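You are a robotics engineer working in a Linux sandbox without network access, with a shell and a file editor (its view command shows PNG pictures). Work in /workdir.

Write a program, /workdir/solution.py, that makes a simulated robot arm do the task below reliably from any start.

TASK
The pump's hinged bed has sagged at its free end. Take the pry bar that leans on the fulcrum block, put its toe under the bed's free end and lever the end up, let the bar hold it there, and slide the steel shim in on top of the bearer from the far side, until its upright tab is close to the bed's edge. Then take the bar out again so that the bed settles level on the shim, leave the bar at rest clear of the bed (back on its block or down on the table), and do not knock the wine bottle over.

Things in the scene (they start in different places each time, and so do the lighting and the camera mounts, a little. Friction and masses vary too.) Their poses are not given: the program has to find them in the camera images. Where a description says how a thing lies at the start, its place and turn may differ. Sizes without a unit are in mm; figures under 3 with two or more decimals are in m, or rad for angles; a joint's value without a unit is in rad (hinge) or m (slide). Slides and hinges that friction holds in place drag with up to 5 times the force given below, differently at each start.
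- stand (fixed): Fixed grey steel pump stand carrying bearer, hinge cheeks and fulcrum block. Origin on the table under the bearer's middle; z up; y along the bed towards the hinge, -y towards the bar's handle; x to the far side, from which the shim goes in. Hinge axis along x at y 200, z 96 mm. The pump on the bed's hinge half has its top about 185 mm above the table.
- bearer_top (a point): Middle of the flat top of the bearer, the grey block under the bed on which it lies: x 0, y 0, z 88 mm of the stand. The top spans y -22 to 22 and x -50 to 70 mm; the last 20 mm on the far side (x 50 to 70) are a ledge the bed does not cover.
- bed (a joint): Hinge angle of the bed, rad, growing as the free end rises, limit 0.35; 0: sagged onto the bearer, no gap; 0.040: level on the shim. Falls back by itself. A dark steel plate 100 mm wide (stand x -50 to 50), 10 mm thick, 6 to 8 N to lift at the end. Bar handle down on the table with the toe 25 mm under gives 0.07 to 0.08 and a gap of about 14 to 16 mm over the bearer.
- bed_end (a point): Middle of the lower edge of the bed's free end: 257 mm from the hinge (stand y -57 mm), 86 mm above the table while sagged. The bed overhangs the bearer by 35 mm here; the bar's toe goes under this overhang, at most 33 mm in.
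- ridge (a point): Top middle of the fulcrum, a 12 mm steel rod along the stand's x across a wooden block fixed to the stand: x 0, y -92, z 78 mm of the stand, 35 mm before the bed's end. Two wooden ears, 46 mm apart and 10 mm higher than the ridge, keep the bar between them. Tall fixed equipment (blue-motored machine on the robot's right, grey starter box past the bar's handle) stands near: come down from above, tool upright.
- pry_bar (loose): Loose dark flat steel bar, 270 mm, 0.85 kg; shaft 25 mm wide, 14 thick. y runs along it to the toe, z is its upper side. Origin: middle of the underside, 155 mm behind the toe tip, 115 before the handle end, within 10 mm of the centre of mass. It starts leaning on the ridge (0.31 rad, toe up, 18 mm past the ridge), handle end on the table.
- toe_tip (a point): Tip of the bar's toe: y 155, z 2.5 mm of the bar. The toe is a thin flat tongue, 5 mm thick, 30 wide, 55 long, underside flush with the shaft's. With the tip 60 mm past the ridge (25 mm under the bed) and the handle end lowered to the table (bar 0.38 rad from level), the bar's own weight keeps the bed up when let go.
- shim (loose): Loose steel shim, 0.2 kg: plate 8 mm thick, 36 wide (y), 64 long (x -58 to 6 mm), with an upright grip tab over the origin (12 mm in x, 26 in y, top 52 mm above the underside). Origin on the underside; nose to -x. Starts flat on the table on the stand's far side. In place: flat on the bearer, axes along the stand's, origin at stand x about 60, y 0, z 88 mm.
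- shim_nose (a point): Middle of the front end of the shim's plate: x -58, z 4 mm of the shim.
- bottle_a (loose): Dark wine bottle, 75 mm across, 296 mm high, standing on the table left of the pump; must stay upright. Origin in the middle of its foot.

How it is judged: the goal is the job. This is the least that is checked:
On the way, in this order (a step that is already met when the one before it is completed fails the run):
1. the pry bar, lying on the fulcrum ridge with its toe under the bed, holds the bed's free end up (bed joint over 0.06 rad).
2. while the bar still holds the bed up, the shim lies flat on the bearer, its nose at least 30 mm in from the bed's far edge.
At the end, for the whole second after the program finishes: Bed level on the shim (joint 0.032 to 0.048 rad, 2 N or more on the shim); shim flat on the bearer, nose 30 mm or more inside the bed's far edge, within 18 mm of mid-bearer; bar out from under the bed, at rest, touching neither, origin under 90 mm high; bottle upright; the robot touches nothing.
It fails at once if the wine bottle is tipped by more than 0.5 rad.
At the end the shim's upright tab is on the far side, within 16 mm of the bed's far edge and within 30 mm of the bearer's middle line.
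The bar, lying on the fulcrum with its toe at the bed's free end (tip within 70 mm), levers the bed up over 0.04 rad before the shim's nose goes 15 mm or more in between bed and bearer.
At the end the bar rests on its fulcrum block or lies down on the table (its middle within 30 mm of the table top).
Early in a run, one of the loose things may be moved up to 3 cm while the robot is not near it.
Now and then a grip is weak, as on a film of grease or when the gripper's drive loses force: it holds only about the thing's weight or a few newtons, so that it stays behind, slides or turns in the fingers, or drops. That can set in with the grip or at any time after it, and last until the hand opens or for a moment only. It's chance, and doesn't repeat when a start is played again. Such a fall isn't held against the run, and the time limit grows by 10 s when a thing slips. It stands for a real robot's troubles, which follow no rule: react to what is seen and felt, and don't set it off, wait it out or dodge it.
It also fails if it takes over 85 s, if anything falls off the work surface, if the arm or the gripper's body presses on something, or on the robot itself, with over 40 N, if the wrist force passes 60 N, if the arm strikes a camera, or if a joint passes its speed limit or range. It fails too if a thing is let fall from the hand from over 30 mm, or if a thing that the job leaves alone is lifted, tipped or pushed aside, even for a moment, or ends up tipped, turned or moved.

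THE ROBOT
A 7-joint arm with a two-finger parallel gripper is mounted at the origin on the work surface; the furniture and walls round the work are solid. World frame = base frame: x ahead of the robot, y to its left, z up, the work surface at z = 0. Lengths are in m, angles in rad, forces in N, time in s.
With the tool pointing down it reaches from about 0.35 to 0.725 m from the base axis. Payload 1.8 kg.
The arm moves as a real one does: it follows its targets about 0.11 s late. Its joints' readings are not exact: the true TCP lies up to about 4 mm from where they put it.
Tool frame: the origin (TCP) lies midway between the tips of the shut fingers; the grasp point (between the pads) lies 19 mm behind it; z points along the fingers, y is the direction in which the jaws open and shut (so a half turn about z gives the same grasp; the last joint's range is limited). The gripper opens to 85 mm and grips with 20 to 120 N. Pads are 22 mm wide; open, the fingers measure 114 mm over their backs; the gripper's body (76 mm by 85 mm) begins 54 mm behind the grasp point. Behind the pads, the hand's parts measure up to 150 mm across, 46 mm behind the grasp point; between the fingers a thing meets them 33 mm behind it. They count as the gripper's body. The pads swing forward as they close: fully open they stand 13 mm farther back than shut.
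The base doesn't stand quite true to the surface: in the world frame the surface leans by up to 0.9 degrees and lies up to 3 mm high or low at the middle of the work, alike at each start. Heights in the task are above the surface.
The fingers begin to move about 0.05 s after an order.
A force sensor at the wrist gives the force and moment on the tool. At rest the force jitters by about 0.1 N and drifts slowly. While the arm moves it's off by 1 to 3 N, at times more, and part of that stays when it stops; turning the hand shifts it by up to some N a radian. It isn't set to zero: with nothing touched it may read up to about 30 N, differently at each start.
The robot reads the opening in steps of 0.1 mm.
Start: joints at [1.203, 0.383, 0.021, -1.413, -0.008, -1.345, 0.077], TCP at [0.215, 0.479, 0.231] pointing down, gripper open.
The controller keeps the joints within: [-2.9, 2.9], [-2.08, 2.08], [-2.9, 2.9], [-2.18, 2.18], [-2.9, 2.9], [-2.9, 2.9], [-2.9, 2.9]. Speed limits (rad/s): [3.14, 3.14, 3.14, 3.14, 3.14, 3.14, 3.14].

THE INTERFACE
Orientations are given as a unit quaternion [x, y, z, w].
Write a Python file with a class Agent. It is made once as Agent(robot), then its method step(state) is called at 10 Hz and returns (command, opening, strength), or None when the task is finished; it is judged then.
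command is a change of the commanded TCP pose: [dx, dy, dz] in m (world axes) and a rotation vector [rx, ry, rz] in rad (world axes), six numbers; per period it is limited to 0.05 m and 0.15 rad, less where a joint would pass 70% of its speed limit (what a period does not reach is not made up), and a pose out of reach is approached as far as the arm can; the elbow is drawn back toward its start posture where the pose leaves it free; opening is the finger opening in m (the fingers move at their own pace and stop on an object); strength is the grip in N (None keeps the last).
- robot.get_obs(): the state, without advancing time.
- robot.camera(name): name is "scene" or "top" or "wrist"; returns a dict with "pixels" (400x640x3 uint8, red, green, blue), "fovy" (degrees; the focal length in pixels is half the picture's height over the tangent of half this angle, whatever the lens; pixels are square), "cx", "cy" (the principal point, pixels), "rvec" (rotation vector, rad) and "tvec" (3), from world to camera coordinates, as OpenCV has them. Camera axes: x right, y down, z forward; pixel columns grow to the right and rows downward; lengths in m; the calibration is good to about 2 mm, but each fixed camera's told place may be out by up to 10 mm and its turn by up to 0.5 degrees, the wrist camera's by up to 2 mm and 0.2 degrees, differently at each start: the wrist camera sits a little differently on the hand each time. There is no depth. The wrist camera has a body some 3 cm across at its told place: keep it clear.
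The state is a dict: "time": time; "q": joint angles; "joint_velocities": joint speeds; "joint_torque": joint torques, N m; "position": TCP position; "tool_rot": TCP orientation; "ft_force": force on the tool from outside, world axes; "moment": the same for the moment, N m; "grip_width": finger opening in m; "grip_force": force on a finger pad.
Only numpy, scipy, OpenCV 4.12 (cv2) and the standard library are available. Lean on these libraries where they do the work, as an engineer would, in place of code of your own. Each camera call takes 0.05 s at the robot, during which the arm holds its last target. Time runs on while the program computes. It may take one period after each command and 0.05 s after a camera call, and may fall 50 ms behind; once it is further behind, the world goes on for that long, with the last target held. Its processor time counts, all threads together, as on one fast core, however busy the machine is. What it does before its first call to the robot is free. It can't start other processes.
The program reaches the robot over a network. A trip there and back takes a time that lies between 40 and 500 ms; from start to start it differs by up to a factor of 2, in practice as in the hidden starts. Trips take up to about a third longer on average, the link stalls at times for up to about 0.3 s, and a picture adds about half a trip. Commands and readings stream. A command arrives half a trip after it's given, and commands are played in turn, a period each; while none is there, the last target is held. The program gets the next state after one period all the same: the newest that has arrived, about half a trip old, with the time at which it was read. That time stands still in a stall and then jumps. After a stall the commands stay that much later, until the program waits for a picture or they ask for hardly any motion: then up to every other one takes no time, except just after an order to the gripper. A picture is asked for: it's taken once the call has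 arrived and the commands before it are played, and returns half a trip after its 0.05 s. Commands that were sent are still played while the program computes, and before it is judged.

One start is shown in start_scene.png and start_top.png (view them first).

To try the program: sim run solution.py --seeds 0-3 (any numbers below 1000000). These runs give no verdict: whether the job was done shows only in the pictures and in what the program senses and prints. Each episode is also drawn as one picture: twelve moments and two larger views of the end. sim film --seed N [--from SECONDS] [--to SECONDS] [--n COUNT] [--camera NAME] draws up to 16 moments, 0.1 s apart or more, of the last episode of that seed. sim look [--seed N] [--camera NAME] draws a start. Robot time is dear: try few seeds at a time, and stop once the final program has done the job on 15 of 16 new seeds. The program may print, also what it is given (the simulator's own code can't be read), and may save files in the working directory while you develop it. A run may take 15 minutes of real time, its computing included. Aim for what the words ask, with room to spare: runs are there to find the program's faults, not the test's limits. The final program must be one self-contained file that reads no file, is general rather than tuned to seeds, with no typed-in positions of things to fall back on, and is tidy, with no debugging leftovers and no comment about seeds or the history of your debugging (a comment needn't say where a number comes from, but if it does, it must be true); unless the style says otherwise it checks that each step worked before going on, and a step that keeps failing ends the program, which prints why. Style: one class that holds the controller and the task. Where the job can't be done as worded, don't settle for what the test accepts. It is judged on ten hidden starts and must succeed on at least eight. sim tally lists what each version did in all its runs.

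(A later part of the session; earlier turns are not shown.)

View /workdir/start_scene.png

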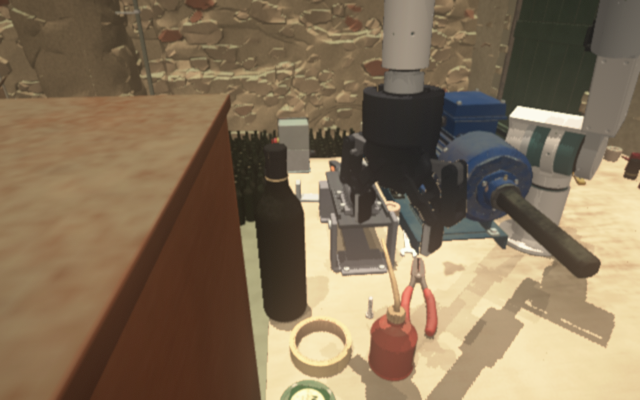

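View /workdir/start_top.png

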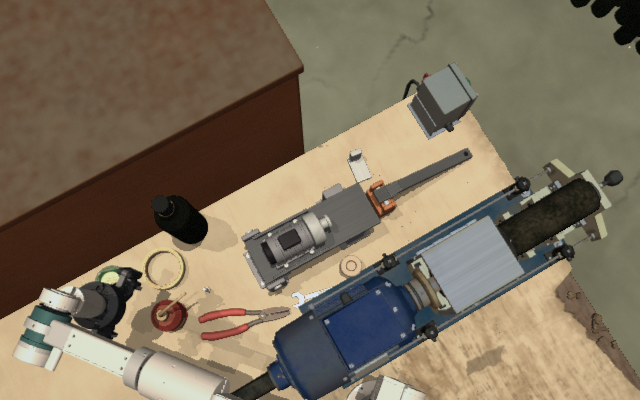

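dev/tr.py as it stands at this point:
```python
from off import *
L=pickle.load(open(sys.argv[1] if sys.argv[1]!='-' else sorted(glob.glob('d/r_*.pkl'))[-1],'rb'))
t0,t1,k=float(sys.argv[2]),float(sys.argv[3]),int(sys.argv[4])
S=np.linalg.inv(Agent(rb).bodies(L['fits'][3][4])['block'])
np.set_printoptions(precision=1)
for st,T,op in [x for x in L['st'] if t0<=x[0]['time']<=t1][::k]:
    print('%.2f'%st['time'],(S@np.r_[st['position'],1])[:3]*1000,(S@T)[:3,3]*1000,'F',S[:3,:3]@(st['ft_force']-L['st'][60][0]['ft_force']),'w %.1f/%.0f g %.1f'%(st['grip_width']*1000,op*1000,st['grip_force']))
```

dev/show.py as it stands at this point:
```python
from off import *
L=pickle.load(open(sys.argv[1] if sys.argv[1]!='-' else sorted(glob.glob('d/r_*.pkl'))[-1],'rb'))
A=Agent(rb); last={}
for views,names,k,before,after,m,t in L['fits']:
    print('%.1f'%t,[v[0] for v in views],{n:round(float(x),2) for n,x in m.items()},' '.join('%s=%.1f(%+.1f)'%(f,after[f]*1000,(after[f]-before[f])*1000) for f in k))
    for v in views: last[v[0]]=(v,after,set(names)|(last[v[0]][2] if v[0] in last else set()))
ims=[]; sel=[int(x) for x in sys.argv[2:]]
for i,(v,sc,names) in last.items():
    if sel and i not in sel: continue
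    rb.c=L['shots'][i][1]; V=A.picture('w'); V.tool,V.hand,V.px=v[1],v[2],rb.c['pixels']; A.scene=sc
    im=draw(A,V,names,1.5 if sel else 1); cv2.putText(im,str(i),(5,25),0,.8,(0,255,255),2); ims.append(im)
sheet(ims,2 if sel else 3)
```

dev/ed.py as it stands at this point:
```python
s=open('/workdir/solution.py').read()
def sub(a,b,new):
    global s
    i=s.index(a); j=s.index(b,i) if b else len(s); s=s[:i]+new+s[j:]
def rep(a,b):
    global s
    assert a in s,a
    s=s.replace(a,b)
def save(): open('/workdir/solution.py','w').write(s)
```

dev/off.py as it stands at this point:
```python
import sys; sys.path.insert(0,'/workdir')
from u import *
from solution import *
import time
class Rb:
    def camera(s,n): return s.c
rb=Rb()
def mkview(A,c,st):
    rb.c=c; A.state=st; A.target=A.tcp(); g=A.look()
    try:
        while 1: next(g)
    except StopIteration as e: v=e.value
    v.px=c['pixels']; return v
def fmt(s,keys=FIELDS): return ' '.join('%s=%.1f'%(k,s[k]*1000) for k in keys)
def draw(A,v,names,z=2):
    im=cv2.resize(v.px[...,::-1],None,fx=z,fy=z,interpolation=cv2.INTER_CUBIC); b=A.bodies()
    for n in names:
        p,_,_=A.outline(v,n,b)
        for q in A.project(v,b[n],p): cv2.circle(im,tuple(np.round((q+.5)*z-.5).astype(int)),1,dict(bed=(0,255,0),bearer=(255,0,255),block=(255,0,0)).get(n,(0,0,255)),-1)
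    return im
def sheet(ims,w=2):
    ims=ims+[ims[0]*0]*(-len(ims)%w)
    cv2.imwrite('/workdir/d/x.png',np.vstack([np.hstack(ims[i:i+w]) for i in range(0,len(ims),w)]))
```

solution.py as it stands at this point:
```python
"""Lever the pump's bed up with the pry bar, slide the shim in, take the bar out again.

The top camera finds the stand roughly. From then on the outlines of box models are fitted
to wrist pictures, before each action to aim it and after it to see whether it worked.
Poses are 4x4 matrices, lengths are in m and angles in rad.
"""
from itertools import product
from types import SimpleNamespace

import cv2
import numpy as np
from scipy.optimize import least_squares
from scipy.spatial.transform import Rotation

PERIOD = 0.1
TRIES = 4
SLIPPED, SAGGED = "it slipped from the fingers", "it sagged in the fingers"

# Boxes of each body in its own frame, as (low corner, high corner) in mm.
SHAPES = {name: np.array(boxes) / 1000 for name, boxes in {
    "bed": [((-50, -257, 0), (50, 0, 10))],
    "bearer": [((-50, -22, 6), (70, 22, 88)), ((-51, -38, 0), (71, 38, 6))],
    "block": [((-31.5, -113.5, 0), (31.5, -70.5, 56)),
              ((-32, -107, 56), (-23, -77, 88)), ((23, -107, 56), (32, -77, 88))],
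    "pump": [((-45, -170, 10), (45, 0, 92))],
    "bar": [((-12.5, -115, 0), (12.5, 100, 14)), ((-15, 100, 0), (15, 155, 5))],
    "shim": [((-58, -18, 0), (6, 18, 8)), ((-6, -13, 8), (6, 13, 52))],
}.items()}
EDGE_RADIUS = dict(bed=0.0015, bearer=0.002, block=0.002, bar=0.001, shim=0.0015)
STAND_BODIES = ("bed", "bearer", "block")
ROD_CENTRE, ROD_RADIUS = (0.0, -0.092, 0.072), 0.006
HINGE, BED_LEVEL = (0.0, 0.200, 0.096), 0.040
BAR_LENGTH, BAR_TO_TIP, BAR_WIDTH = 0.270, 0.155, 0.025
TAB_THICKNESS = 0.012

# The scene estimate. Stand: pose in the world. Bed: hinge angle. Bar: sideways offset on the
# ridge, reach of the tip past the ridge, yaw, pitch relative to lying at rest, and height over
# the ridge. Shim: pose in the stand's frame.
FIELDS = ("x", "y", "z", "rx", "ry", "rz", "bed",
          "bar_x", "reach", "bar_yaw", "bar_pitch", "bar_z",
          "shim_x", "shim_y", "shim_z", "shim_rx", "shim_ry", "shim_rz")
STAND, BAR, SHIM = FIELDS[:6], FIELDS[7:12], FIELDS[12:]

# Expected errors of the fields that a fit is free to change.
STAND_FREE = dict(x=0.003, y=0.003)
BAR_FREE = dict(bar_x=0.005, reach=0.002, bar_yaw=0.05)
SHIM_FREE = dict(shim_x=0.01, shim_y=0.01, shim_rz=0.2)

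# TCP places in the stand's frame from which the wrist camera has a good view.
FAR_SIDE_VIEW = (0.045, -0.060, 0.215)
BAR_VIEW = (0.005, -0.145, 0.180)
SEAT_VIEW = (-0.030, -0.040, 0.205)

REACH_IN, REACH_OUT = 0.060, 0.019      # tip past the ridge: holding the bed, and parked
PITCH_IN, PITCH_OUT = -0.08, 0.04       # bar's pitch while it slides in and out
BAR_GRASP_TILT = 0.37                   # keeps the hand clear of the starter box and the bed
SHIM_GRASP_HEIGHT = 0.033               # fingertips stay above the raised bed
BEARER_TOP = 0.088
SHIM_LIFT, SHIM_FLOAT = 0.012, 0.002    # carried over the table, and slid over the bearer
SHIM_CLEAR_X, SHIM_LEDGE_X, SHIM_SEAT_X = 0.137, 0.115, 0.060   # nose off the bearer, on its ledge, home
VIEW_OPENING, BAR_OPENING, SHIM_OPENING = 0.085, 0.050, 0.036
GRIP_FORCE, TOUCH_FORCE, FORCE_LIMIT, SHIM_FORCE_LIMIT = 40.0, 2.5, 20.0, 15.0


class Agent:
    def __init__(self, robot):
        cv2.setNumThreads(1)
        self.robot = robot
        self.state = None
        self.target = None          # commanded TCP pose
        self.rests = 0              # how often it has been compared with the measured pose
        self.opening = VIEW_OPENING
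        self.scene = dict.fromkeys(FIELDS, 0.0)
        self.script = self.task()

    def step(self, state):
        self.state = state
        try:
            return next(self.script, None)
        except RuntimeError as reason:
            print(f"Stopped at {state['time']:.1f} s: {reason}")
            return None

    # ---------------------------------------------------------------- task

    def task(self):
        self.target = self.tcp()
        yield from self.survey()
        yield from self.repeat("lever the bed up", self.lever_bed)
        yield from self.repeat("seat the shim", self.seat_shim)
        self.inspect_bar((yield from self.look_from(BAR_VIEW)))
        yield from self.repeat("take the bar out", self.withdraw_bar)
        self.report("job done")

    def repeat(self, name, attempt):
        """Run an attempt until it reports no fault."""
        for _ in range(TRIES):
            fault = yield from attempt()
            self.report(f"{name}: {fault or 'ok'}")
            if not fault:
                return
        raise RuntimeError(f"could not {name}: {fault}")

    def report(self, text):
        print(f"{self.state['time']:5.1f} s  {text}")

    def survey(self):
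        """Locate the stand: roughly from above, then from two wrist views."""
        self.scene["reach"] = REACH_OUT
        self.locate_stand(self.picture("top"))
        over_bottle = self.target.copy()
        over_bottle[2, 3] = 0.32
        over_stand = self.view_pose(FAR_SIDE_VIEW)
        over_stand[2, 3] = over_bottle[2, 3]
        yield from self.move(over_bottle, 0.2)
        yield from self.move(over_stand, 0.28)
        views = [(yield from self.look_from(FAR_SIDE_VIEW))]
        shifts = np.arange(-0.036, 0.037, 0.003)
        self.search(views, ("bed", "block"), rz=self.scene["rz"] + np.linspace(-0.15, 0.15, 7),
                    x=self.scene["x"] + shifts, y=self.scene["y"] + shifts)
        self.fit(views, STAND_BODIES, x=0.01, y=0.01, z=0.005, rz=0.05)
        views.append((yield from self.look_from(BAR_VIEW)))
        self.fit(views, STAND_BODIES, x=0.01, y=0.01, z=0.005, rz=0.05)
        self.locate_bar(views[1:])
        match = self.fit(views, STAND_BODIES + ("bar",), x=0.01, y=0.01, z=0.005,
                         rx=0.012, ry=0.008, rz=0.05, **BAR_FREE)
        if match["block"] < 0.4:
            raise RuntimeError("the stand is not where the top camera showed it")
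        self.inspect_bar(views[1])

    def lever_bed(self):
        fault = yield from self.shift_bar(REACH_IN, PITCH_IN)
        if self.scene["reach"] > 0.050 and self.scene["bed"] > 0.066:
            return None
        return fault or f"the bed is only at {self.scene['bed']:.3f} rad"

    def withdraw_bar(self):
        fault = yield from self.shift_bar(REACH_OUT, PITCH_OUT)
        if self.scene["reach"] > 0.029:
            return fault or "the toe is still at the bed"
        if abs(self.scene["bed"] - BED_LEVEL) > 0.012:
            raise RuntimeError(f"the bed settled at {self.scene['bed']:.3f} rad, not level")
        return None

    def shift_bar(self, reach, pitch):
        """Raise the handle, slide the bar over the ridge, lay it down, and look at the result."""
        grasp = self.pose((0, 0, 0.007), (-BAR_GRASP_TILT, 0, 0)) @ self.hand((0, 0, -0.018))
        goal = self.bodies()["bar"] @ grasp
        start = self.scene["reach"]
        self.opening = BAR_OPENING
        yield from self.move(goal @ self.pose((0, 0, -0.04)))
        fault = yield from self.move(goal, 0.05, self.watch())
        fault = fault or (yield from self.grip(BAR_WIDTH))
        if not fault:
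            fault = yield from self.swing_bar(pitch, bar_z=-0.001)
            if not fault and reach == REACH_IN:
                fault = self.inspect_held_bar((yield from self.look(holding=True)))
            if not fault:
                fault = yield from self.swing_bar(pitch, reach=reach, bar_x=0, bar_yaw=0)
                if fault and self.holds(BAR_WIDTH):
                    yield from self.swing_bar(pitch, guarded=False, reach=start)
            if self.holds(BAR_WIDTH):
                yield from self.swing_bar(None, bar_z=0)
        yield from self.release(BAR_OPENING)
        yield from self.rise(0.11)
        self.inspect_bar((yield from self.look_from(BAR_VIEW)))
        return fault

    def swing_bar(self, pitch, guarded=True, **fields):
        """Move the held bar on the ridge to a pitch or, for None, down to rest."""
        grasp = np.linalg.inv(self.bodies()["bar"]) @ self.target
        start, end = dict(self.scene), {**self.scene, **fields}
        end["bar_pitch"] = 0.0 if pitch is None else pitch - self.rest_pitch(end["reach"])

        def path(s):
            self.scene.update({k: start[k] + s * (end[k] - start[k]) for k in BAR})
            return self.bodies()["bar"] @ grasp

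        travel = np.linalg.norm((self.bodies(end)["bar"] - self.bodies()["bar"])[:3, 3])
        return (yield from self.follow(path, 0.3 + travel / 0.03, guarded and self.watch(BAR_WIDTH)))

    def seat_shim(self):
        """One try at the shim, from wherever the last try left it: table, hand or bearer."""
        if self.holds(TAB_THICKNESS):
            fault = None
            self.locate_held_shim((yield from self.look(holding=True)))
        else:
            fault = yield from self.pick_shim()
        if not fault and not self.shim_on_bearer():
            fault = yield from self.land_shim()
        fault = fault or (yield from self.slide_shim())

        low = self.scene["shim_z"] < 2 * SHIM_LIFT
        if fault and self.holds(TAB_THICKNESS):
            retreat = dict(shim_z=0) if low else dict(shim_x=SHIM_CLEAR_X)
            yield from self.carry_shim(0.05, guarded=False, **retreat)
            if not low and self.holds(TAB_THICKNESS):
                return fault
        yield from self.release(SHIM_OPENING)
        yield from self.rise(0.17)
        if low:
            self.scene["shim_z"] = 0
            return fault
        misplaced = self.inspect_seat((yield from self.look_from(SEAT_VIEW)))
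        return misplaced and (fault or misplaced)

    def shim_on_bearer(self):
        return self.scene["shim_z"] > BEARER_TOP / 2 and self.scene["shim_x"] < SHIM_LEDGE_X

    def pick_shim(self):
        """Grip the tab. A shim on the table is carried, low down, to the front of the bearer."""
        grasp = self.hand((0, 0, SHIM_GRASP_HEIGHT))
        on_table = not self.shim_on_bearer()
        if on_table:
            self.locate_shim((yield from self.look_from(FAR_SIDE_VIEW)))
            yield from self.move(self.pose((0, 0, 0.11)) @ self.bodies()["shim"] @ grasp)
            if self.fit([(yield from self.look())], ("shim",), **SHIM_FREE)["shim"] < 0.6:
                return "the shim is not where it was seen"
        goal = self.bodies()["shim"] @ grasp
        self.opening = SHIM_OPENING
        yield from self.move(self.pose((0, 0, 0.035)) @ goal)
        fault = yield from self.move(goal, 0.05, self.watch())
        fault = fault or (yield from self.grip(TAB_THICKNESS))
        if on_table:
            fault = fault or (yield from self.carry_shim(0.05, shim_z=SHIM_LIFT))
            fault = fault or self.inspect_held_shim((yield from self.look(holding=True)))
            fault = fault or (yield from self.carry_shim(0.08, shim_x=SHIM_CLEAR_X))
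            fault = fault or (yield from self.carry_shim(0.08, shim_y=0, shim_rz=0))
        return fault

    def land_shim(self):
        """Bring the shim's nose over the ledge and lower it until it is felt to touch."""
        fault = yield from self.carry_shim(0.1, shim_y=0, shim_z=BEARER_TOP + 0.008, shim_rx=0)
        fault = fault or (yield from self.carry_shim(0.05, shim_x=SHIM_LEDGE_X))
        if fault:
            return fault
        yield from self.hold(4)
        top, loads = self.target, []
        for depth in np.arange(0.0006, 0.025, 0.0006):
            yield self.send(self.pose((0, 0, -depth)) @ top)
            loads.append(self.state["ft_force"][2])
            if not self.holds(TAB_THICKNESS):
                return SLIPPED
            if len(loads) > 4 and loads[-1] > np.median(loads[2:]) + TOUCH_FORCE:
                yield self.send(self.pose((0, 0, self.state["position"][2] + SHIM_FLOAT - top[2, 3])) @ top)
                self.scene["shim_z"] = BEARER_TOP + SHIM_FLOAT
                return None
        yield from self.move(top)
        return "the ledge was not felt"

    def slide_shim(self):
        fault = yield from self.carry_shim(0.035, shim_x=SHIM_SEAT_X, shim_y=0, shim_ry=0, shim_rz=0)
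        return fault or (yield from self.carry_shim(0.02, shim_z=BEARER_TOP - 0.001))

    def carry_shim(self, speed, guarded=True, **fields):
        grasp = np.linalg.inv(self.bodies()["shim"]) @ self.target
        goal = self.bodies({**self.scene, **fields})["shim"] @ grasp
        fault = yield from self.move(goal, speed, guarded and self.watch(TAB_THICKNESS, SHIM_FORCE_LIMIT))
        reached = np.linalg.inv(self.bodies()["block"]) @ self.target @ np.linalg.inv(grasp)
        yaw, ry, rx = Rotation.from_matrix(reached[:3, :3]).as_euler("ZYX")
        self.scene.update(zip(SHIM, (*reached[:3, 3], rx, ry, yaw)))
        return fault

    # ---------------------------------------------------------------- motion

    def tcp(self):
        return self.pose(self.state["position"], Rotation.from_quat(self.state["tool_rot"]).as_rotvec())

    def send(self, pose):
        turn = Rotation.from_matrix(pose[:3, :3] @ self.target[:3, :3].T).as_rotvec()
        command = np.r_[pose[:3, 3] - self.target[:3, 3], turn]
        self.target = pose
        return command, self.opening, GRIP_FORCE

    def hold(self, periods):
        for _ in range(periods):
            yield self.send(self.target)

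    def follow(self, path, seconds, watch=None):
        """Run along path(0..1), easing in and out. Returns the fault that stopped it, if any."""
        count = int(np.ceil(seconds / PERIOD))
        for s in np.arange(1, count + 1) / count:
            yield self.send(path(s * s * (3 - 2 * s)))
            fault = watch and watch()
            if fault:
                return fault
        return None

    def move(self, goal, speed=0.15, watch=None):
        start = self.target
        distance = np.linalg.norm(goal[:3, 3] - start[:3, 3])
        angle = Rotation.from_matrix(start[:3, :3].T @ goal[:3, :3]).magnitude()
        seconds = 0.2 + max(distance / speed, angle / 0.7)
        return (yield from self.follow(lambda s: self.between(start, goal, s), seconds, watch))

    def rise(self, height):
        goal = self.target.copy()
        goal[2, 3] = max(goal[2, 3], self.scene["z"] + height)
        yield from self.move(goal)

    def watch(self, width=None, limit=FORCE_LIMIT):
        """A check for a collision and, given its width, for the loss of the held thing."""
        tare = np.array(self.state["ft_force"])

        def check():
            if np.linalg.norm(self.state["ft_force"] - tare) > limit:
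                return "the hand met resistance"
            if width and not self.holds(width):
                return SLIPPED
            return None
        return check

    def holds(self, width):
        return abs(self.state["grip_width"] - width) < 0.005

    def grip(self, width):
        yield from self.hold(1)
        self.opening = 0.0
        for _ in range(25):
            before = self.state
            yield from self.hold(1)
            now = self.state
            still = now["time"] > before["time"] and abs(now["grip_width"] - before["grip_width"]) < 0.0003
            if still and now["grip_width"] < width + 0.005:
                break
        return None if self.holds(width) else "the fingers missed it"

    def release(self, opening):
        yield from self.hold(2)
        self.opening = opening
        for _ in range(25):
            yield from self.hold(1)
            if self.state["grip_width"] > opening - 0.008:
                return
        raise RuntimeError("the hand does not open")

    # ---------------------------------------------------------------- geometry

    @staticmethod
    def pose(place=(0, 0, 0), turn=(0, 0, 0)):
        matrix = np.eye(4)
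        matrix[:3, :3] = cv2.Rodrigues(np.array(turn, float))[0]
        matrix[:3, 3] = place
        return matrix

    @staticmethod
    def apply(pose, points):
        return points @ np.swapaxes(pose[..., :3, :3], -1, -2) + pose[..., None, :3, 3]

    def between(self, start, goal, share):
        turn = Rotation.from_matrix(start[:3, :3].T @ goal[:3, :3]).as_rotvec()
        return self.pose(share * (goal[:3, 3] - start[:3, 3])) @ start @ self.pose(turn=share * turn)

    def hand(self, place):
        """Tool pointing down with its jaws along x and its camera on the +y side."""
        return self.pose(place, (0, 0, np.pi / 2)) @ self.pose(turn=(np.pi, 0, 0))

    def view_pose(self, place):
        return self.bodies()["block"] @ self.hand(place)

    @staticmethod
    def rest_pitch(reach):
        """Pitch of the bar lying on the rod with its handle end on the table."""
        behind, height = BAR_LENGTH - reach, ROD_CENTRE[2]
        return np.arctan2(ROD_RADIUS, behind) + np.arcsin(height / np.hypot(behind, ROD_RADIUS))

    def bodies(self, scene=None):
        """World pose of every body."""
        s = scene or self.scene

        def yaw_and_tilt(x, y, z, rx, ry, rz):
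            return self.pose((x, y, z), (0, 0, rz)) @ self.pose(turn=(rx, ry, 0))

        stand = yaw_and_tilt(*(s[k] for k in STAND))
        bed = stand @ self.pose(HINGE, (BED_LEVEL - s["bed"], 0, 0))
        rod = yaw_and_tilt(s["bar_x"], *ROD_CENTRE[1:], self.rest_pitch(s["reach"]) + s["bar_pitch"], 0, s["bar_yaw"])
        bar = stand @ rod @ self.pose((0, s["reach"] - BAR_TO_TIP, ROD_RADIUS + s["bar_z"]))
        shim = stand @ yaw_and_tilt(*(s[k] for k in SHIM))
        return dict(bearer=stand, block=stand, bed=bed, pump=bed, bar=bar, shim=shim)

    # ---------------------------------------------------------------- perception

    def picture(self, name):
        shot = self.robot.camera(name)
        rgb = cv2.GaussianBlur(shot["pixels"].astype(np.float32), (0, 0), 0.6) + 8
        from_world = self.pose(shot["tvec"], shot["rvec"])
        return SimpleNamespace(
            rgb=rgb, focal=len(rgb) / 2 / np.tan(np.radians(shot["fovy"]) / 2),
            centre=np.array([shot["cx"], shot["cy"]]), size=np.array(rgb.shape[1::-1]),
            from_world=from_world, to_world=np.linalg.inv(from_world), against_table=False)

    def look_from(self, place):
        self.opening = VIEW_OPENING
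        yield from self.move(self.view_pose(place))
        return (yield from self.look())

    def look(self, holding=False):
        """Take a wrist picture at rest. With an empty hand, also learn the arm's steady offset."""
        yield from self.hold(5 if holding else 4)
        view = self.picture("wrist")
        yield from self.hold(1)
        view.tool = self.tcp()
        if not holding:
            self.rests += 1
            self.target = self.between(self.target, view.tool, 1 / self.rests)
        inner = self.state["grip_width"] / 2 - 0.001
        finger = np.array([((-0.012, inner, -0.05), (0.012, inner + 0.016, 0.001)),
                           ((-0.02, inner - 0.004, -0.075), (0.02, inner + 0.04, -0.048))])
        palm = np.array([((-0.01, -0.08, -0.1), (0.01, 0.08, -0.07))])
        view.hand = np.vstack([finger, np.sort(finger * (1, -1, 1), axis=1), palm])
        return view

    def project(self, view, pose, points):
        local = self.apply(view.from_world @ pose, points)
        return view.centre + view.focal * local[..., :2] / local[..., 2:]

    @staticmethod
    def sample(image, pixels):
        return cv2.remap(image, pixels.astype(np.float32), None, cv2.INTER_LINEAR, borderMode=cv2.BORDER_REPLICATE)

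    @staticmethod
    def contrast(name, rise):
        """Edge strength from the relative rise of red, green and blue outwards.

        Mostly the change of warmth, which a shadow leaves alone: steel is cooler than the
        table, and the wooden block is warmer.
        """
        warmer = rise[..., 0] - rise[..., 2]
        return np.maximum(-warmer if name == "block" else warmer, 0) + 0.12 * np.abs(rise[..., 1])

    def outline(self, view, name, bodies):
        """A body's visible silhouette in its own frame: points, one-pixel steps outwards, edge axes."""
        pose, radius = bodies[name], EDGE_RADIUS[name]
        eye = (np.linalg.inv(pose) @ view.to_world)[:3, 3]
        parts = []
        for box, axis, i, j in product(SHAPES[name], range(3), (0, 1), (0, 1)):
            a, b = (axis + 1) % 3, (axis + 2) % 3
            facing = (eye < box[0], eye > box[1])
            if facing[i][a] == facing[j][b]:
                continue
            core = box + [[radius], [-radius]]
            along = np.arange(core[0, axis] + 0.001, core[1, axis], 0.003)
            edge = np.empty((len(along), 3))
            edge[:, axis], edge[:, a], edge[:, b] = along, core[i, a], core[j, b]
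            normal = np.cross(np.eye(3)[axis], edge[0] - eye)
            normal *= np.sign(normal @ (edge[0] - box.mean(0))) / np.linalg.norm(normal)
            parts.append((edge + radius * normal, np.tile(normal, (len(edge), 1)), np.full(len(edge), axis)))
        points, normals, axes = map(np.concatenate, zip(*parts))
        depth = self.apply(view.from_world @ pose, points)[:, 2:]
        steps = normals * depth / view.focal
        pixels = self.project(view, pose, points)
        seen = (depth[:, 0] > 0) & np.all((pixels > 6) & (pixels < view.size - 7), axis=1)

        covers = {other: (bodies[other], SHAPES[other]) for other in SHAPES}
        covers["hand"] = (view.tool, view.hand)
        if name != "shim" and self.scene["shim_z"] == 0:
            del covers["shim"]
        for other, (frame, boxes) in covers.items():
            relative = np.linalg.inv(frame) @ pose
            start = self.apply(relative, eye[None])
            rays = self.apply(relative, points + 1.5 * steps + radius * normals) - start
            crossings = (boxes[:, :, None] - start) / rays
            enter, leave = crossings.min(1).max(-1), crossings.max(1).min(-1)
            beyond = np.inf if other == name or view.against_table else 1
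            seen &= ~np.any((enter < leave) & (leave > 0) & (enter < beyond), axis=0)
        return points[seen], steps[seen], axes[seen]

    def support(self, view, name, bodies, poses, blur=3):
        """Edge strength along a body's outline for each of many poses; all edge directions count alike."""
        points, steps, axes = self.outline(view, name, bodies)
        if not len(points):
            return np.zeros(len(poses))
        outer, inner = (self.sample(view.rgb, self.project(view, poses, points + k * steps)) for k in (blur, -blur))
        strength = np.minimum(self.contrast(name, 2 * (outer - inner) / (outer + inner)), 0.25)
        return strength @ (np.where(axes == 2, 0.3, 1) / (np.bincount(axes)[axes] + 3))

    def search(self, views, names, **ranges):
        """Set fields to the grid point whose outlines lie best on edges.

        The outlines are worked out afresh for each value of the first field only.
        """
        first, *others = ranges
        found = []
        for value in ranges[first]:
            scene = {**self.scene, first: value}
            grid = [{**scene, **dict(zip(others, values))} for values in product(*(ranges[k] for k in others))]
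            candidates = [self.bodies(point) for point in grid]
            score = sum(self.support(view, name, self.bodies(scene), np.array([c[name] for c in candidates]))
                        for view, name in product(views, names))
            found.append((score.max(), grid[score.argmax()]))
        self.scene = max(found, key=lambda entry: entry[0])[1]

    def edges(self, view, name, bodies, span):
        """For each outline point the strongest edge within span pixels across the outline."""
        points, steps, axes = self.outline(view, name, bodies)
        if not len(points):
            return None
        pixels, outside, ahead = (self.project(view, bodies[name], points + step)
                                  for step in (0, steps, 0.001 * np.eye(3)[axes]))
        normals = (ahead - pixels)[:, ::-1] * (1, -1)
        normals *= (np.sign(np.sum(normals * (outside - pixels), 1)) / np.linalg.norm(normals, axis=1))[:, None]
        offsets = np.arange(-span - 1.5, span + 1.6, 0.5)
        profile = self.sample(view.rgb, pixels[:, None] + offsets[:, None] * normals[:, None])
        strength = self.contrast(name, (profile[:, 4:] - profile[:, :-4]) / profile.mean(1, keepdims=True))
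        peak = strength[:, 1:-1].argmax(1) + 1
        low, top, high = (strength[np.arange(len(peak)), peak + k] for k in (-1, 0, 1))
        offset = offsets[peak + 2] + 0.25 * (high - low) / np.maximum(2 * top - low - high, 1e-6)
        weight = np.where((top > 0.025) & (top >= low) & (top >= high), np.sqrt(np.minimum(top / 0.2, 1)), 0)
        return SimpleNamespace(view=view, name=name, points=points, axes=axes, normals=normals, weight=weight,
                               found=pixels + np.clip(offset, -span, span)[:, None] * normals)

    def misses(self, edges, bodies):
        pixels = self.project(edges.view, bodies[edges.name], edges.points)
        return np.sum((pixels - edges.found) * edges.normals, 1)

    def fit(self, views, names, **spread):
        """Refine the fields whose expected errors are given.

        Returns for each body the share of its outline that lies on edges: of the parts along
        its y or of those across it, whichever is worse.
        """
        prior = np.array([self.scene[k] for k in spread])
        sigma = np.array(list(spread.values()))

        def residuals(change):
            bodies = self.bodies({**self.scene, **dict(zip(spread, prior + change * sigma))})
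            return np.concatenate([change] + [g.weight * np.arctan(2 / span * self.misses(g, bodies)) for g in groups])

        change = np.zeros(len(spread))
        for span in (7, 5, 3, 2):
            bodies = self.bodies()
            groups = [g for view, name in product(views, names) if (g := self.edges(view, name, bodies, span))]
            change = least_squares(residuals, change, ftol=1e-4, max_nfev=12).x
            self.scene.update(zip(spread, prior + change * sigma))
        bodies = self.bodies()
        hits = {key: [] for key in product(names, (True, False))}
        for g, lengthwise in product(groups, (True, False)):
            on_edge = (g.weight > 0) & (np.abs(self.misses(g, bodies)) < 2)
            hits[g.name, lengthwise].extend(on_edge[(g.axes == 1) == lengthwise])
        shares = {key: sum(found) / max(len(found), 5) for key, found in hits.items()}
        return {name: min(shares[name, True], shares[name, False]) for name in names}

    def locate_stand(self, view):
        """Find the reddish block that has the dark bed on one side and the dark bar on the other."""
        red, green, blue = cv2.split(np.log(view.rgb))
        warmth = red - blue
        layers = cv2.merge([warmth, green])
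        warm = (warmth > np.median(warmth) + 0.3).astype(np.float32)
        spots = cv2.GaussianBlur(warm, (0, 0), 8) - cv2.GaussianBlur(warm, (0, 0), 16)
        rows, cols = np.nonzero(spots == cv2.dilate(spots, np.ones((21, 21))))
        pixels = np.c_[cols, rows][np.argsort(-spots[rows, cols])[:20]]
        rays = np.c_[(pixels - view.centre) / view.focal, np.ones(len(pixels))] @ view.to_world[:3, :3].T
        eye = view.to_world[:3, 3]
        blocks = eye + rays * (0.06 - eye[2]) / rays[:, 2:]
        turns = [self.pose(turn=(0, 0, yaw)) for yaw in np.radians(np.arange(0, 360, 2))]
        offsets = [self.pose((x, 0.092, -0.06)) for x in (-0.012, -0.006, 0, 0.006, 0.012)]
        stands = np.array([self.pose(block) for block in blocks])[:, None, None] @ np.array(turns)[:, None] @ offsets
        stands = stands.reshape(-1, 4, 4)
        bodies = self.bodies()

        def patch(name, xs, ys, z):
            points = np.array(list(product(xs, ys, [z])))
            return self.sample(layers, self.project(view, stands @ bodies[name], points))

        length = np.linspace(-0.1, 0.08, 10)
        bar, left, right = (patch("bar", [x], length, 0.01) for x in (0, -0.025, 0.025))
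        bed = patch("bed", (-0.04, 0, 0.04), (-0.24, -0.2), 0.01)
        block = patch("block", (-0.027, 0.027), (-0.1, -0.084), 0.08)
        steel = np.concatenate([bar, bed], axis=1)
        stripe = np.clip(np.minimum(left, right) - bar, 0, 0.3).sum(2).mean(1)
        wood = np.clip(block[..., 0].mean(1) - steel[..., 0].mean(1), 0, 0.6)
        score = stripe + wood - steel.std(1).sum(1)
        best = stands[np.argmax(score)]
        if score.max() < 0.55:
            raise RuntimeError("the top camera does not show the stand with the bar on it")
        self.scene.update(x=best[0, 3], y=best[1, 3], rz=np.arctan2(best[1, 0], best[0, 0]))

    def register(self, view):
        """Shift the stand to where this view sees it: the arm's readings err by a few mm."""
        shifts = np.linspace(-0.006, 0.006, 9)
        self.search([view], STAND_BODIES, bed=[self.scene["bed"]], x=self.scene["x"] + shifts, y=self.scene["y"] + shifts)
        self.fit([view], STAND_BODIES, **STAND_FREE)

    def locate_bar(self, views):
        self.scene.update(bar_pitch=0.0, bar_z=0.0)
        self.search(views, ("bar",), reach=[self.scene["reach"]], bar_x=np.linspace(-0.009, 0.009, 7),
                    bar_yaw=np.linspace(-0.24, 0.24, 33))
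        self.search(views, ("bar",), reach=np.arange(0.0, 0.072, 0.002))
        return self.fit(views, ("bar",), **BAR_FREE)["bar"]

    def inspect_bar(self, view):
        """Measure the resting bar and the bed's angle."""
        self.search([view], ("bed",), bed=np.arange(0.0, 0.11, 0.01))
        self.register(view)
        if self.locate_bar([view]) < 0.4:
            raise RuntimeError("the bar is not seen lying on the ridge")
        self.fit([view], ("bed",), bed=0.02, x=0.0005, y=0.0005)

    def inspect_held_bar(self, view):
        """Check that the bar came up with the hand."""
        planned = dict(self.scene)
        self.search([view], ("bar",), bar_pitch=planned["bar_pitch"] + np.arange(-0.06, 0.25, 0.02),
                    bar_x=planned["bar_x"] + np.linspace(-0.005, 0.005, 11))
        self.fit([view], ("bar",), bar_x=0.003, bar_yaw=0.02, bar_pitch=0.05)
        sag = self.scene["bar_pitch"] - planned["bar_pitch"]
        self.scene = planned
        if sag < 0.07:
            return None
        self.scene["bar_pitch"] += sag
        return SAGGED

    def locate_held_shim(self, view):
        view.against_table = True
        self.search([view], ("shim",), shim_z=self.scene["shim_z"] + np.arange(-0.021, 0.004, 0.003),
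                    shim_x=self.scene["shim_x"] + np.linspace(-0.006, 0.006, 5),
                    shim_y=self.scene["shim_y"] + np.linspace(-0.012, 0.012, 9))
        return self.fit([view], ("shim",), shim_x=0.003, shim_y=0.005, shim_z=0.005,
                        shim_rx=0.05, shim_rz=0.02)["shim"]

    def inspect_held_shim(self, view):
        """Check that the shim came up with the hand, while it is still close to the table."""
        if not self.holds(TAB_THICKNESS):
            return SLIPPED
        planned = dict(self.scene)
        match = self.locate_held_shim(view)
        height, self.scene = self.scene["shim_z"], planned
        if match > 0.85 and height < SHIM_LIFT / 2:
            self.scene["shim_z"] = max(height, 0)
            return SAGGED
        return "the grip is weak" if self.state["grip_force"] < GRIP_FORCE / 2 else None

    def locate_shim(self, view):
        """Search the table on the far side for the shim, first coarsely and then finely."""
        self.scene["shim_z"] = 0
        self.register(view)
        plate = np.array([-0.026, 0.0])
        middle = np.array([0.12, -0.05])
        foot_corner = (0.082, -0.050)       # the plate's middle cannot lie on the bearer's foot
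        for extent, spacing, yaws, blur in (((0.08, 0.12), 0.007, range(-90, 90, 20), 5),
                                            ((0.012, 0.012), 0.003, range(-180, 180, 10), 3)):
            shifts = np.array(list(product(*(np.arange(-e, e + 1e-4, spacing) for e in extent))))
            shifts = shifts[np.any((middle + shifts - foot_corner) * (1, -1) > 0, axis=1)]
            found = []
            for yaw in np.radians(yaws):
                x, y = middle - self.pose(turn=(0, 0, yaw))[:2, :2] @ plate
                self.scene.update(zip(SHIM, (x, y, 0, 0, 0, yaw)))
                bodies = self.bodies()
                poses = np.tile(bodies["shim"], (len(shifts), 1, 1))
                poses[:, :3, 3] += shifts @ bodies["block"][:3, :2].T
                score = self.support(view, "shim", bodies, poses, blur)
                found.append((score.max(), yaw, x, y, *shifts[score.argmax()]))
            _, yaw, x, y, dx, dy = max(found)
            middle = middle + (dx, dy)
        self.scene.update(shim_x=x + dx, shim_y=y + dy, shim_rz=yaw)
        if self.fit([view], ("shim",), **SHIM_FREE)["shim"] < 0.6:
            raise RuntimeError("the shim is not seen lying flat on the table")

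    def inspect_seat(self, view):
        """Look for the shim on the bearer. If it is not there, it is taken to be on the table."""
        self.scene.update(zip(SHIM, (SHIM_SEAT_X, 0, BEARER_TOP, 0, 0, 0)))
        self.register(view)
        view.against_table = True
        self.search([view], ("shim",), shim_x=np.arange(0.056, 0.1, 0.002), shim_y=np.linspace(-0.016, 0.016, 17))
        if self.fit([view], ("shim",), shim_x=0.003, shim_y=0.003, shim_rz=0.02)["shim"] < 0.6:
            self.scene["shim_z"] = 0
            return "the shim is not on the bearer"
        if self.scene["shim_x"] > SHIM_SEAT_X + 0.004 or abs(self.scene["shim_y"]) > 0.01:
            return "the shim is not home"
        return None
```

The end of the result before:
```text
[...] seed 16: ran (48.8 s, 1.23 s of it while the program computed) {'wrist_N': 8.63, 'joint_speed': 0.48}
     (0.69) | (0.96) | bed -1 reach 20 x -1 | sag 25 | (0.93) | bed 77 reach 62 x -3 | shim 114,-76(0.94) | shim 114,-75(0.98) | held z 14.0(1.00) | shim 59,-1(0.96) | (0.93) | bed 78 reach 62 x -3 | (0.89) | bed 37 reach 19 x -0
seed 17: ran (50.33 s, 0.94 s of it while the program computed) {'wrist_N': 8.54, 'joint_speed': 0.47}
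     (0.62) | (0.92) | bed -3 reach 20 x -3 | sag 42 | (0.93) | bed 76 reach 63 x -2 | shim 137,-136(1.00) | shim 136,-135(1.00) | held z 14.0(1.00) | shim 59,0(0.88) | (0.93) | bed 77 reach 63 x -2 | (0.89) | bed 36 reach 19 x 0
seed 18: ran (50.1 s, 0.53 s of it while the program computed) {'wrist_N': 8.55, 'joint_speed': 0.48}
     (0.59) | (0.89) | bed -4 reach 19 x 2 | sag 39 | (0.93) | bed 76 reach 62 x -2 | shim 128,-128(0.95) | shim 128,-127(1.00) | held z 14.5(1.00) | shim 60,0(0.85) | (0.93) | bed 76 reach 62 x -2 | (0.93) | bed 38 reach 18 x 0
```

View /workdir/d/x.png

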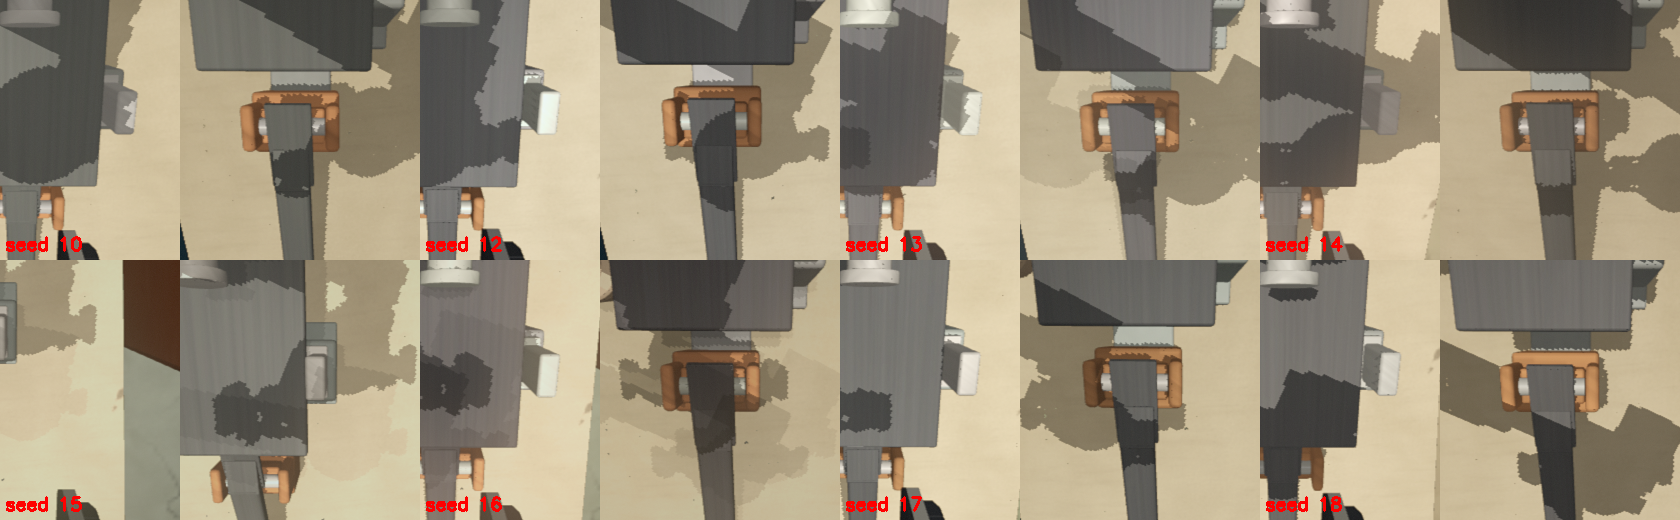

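```bash
cd /workdir; f=$(grep -A4 '^seed 15:' d/out.txt | grep -o 'd/r_.*pkl'); echo $f; python3 dev/tr.py $f 24.5 28 3; python3 dev/show.py $f 6 7 10 11 | tail -12
```

View /workdir/d/x.png

```text
d/r_1799220010079.pkl
24.53 [128.3 -63.   33.4] [127.7 -63.6  37.2] F [0.1 1.  3. ] w 11.0/0 g 43.4
24.82 [124.2 -62.7  34.4] [127.7 -63.6  45. ] F [-1.   0.6 -1.4] w 11.8/0 g 9.5
25.12 [125.  -64.   43.6] [127.7 -63.6  45. ] F [-1.9  0.  -0.5] w 11.7/0 g 9.6
25.43 [126.8 -63.5  44.9] [127.7 -63.6  45. ] F [-1.9  0.5 -0.2] w 11.7/0 g 9.7
25.85 [127.8 -63.4  45.1] [127.7 -63.6  42.2] F [-2.   0.2 -0.6] w 11.6/0 g 9.7
26.15 [129.2 -63.5  45.1] [127.7 -63.6  42.2] F [-2.2  0.8  0.1] w 11.6/36 g 9.7
26.46 [129.1 -63.6  43.4] [127.7 -63.7  45.2] F [-1.2  0.3  0.6] w 29.9/36 g 0.0
26.75 [128.1 -63.5  43. ] [127.5 -64.1  80.6] F [-1.2  0.3  0.1] w 36.0/36 g 0.0
27.05 [128.  -63.9  75.7] [127.3 -64.7 131.5] F [-1.7  1.4 -0.4] w 36.0/36 g 0.0
27.36 [127.8 -64.8 127.6] [127.1 -65.1 166.8] F [-1.6 -0.2  0.9] w 36.0/36 g 0.0
27.65 [127.6 -64.6 163.7] [116.7 -64.6 175.5] F [-0.9  0.5  1.1] w 36.0/85 g 0.0
27.95 [120.5 -64.2 176.2] [ 79.2 -62.5 196.2] F [-1.4  0.2  0.4] w 67.4/85 g 0.0
20.5 [5] {'bed': 0.94, 'bearer': 0.86, 'block': 0.9} x=405.0(+0.6) y=110.0(+1.3)
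20.5 [5] {'shim': 0.93} shim_x=127.8(-0.8) shim_y=-63.6(+0.9) shim_rz=207.4(+32.9)
22.2 [6] {'shim': 0.8} shim_x=127.8(-0.0) shim_y=-62.9(+0.7) shim_rz=219.2(+11.8)
25.7 [7] {'shim': 0.96} shim_x=125.4(+0.6) shim_y=-60.9(+2.1) shim_z=2.8(+2.8) shim_rx=-15.2(-15.2) shim_rz=221.3(+2.0)
29.1 [8] {'bed': 0.96, 'bearer': 0.86, 'block': 0.95} x=405.0(-0.0) y=110.0(-0.0)
29.1 [8] {'shim': 0.95} shim_x=126.5(+0.9) shim_y=-63.1(+1.3) shim_rz=226.3(+51.7)
30.8 [9] {'shim': 0.82} shim_x=126.5(+0.1) shim_y=-62.5(+0.6) shim_rz=232.8(+6.6)
34.2 [10] {'shim': 1.0} shim_x=124.9(+1.4) shim_y=-61.7(+0.9) shim_z=13.9(+1.9) shim_rx=-14.8(-14.8) shim_rz=235.1(+2.3)
44.7 [11] {'bed': 0.88, 'bearer': 0.6, 'block': 0.88} x=405.4(-1.1) y=110.4(+0.5)
44.7 [11] {'shim': 0.32} shim_x=57.3(-0.7) shim_y=-1.7(-1.7) shim_rz=-0.4(-0.4)
46.1 [12] {'bed': 0.85, 'bearer': 0.87, 'block': 0.9} x=405.0(-0.4) y=109.8(+0.9)
46.1 [12] {'shim': 0.39} shim_x=209.2(+4.7) shim_y=-42.3(-2.9) shim_rz=1186.6(-209.7)
```

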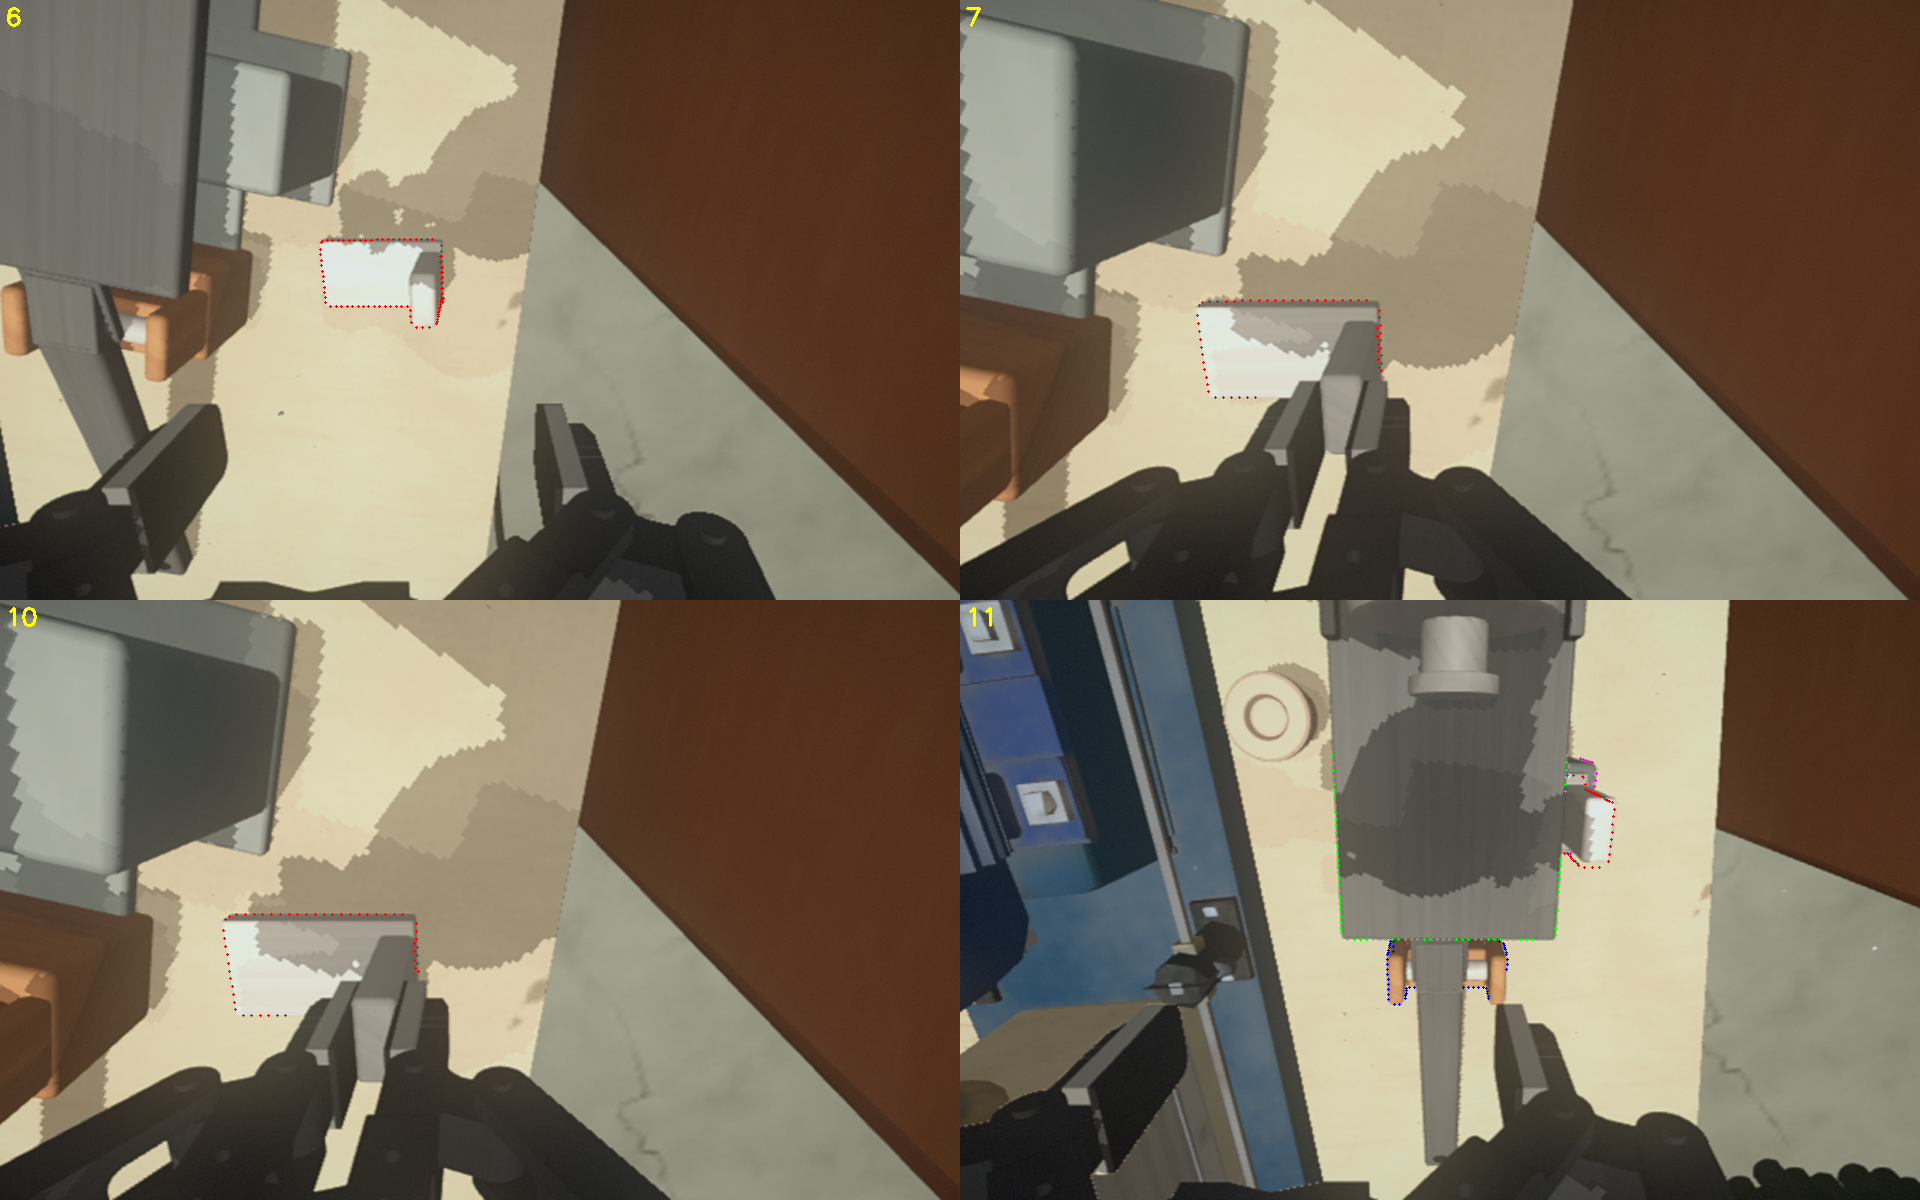

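```bash
cd /workdir; python3 - <<'E'
import sys; sys.path.insert(0,'dev')
from ed import *
rep("def fit(self, views, names, **spread):","def fit(self, views, names, spans=(7, 5, 3, 2), **spread):")
rep("for span in (7, 5, 3, 2):","for span in spans:")
rep('Refine the fields whose expected errors are given.','Refine the fields whose expected errors are given, seeking edges within spans of pixels.')
rep("shim_x=np.arange(0.056, 0.1, 0.002), shim_y=np.linspace(-0.016, 0.016, 17))","shim_x=np.arange(0.056, 0.1, 0.0015), shim_y=np.linspace(-0.015, 0.015, 31))")
rep('''("shim",), shim_x=0.003, shim_y=0.003, shim_rz=0.02)["shim"] < 0.6''','''("shim",), (2, 2), shim_x=0.002, shim_y=0.002)["shim"] < 0.5''')
rep("if sag < 0.07:","if sag < 0.095:")
rep("def search(self","def search(self")
rep("        self.scene = max(found, key=lambda entry: entry[0])[1]\n","        self.sc,self.scene = max(found, key=lambda entry: entry[0])\n")
save()
E
cat > dev/seat.py <<'E'
from off import *
class B(Agent):
    def fit(s,views,names,*a,**k):
        m=super().fit(views,names,*a,**k); s.m=m; return m
for f in sorted(glob.glob('d/r_*.pkl'))[4:]:
    L=pickle.load(open(f,'rb')); A=B(rb); seen=set()
    for views,names,k,before,after,m,t in L['fits']:
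        v=views[0]
        if names==('shim',) and v[0] not in seen and (np.linalg.inv(A.bodies(after)['block'])@v[1])[0,3]<-.02:
            seen.add(v[0]); rb.c=L['shots'][v[0]][1]; w=A.picture('w'); w.tool,w.hand=v[1],np.array(v[2])
            A.scene=dict(after); r=A.inspect_seat(w); print(f[-10:],v[0],'old %.2f new %.2f score %.2f'%(m['shim'],A.m['shim'],A.sc),fmt(A.scene,SHIM[:2]),r)
E
python3 dev/seat.py
```

```text
745644.pkl 8 old 0.83 new 0.93 score 0.26 shim_x=58.8 shim_y=-2.3 None
746331.pkl 8 old 0.50 new 1.00 score 0.25 shim_x=59.3 shim_y=-1.2 None
746359.pkl 8 old 0.83 new 0.96 score 0.23 shim_x=59.1 shim_y=-1.7 None
746452.pkl 8 old 0.62 new 0.89 score 0.26 shim_x=59.9 shim_y=-1.1 None
140950.pkl 10 old 0.96 new 1.00 score 0.32 shim_x=58.2 shim_y=-1.8 None
141272.pkl 8 old 0.98 new 0.98 score 0.34 shim_x=77.8 shim_y=-1.9 the shim is not home
141272.pkl 9 old 1.00 new 1.00 score 0.32 shim_x=63.0 shim_y=-1.6 None
141956.pkl 7 old 0.11 new 0.11 score 0.09 shim_x=61.5 shim_y=-1.7 the shim is not on the bearer
141956.pkl 10 old 0.11 new 0.11 score 0.10 shim_x=61.5 shim_y=-1.6 the shim is not on the bearer
141956.pkl 13 old 0.11 new 0.11 score 0.09 shim_x=61.6 shim_y=-1.8 the shim is not on the bearer
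141956.pkl 16 old 0.11 new 0.11 score 0.10 shim_x=61.5 shim_y=-1.8 the shim is not on the bearer
562928.pkl 17 old 0.33 new 0.31 score 0.22 shim_x=91.6 shim_y=15.5 the shim is not on the bearer
563300.pkl 11 old 1.00 new 0.95 score 0.26 shim_x=60.4 shim_y=0.5 None
563414.pkl 10 old 0.81 new 0.81 score 0.26 shim_x=60.5 shim_y=0.1 None
848557.pkl 8 old 1.00 new 1.00 score 0.32 shim_x=57.7 shim_y=0.6 None
848973.pkl 11 old 0.89 new 0.89 score 0.24 shim_x=60.8 shim_y=0.1 None
849102.pkl 8 old 0.89 new 0.89 score 0.27 shim_x=59.8 shim_y=0.7 None
849606.pkl 8 old 1.00 new 1.00 score 0.29 shim_x=59.3 shim_y=0.5 None
010079.pkl 11 old 0.32 new 0.67 score 0.25 shim_x=57.2 shim_y=-0.1 None
013771.pkl 8 old 0.96 new 0.96 score 0.21 shim_x=59.2 shim_y=-0.9 None
014898.pkl 8 old 0.88 new 0.88 score 0.26 shim_x=59.4 shim_y=0.1 None
071298.pkl 8 old 0.85 new 0.85 score 0.30 shim_x=60.0 shim_y=0.3 None
```

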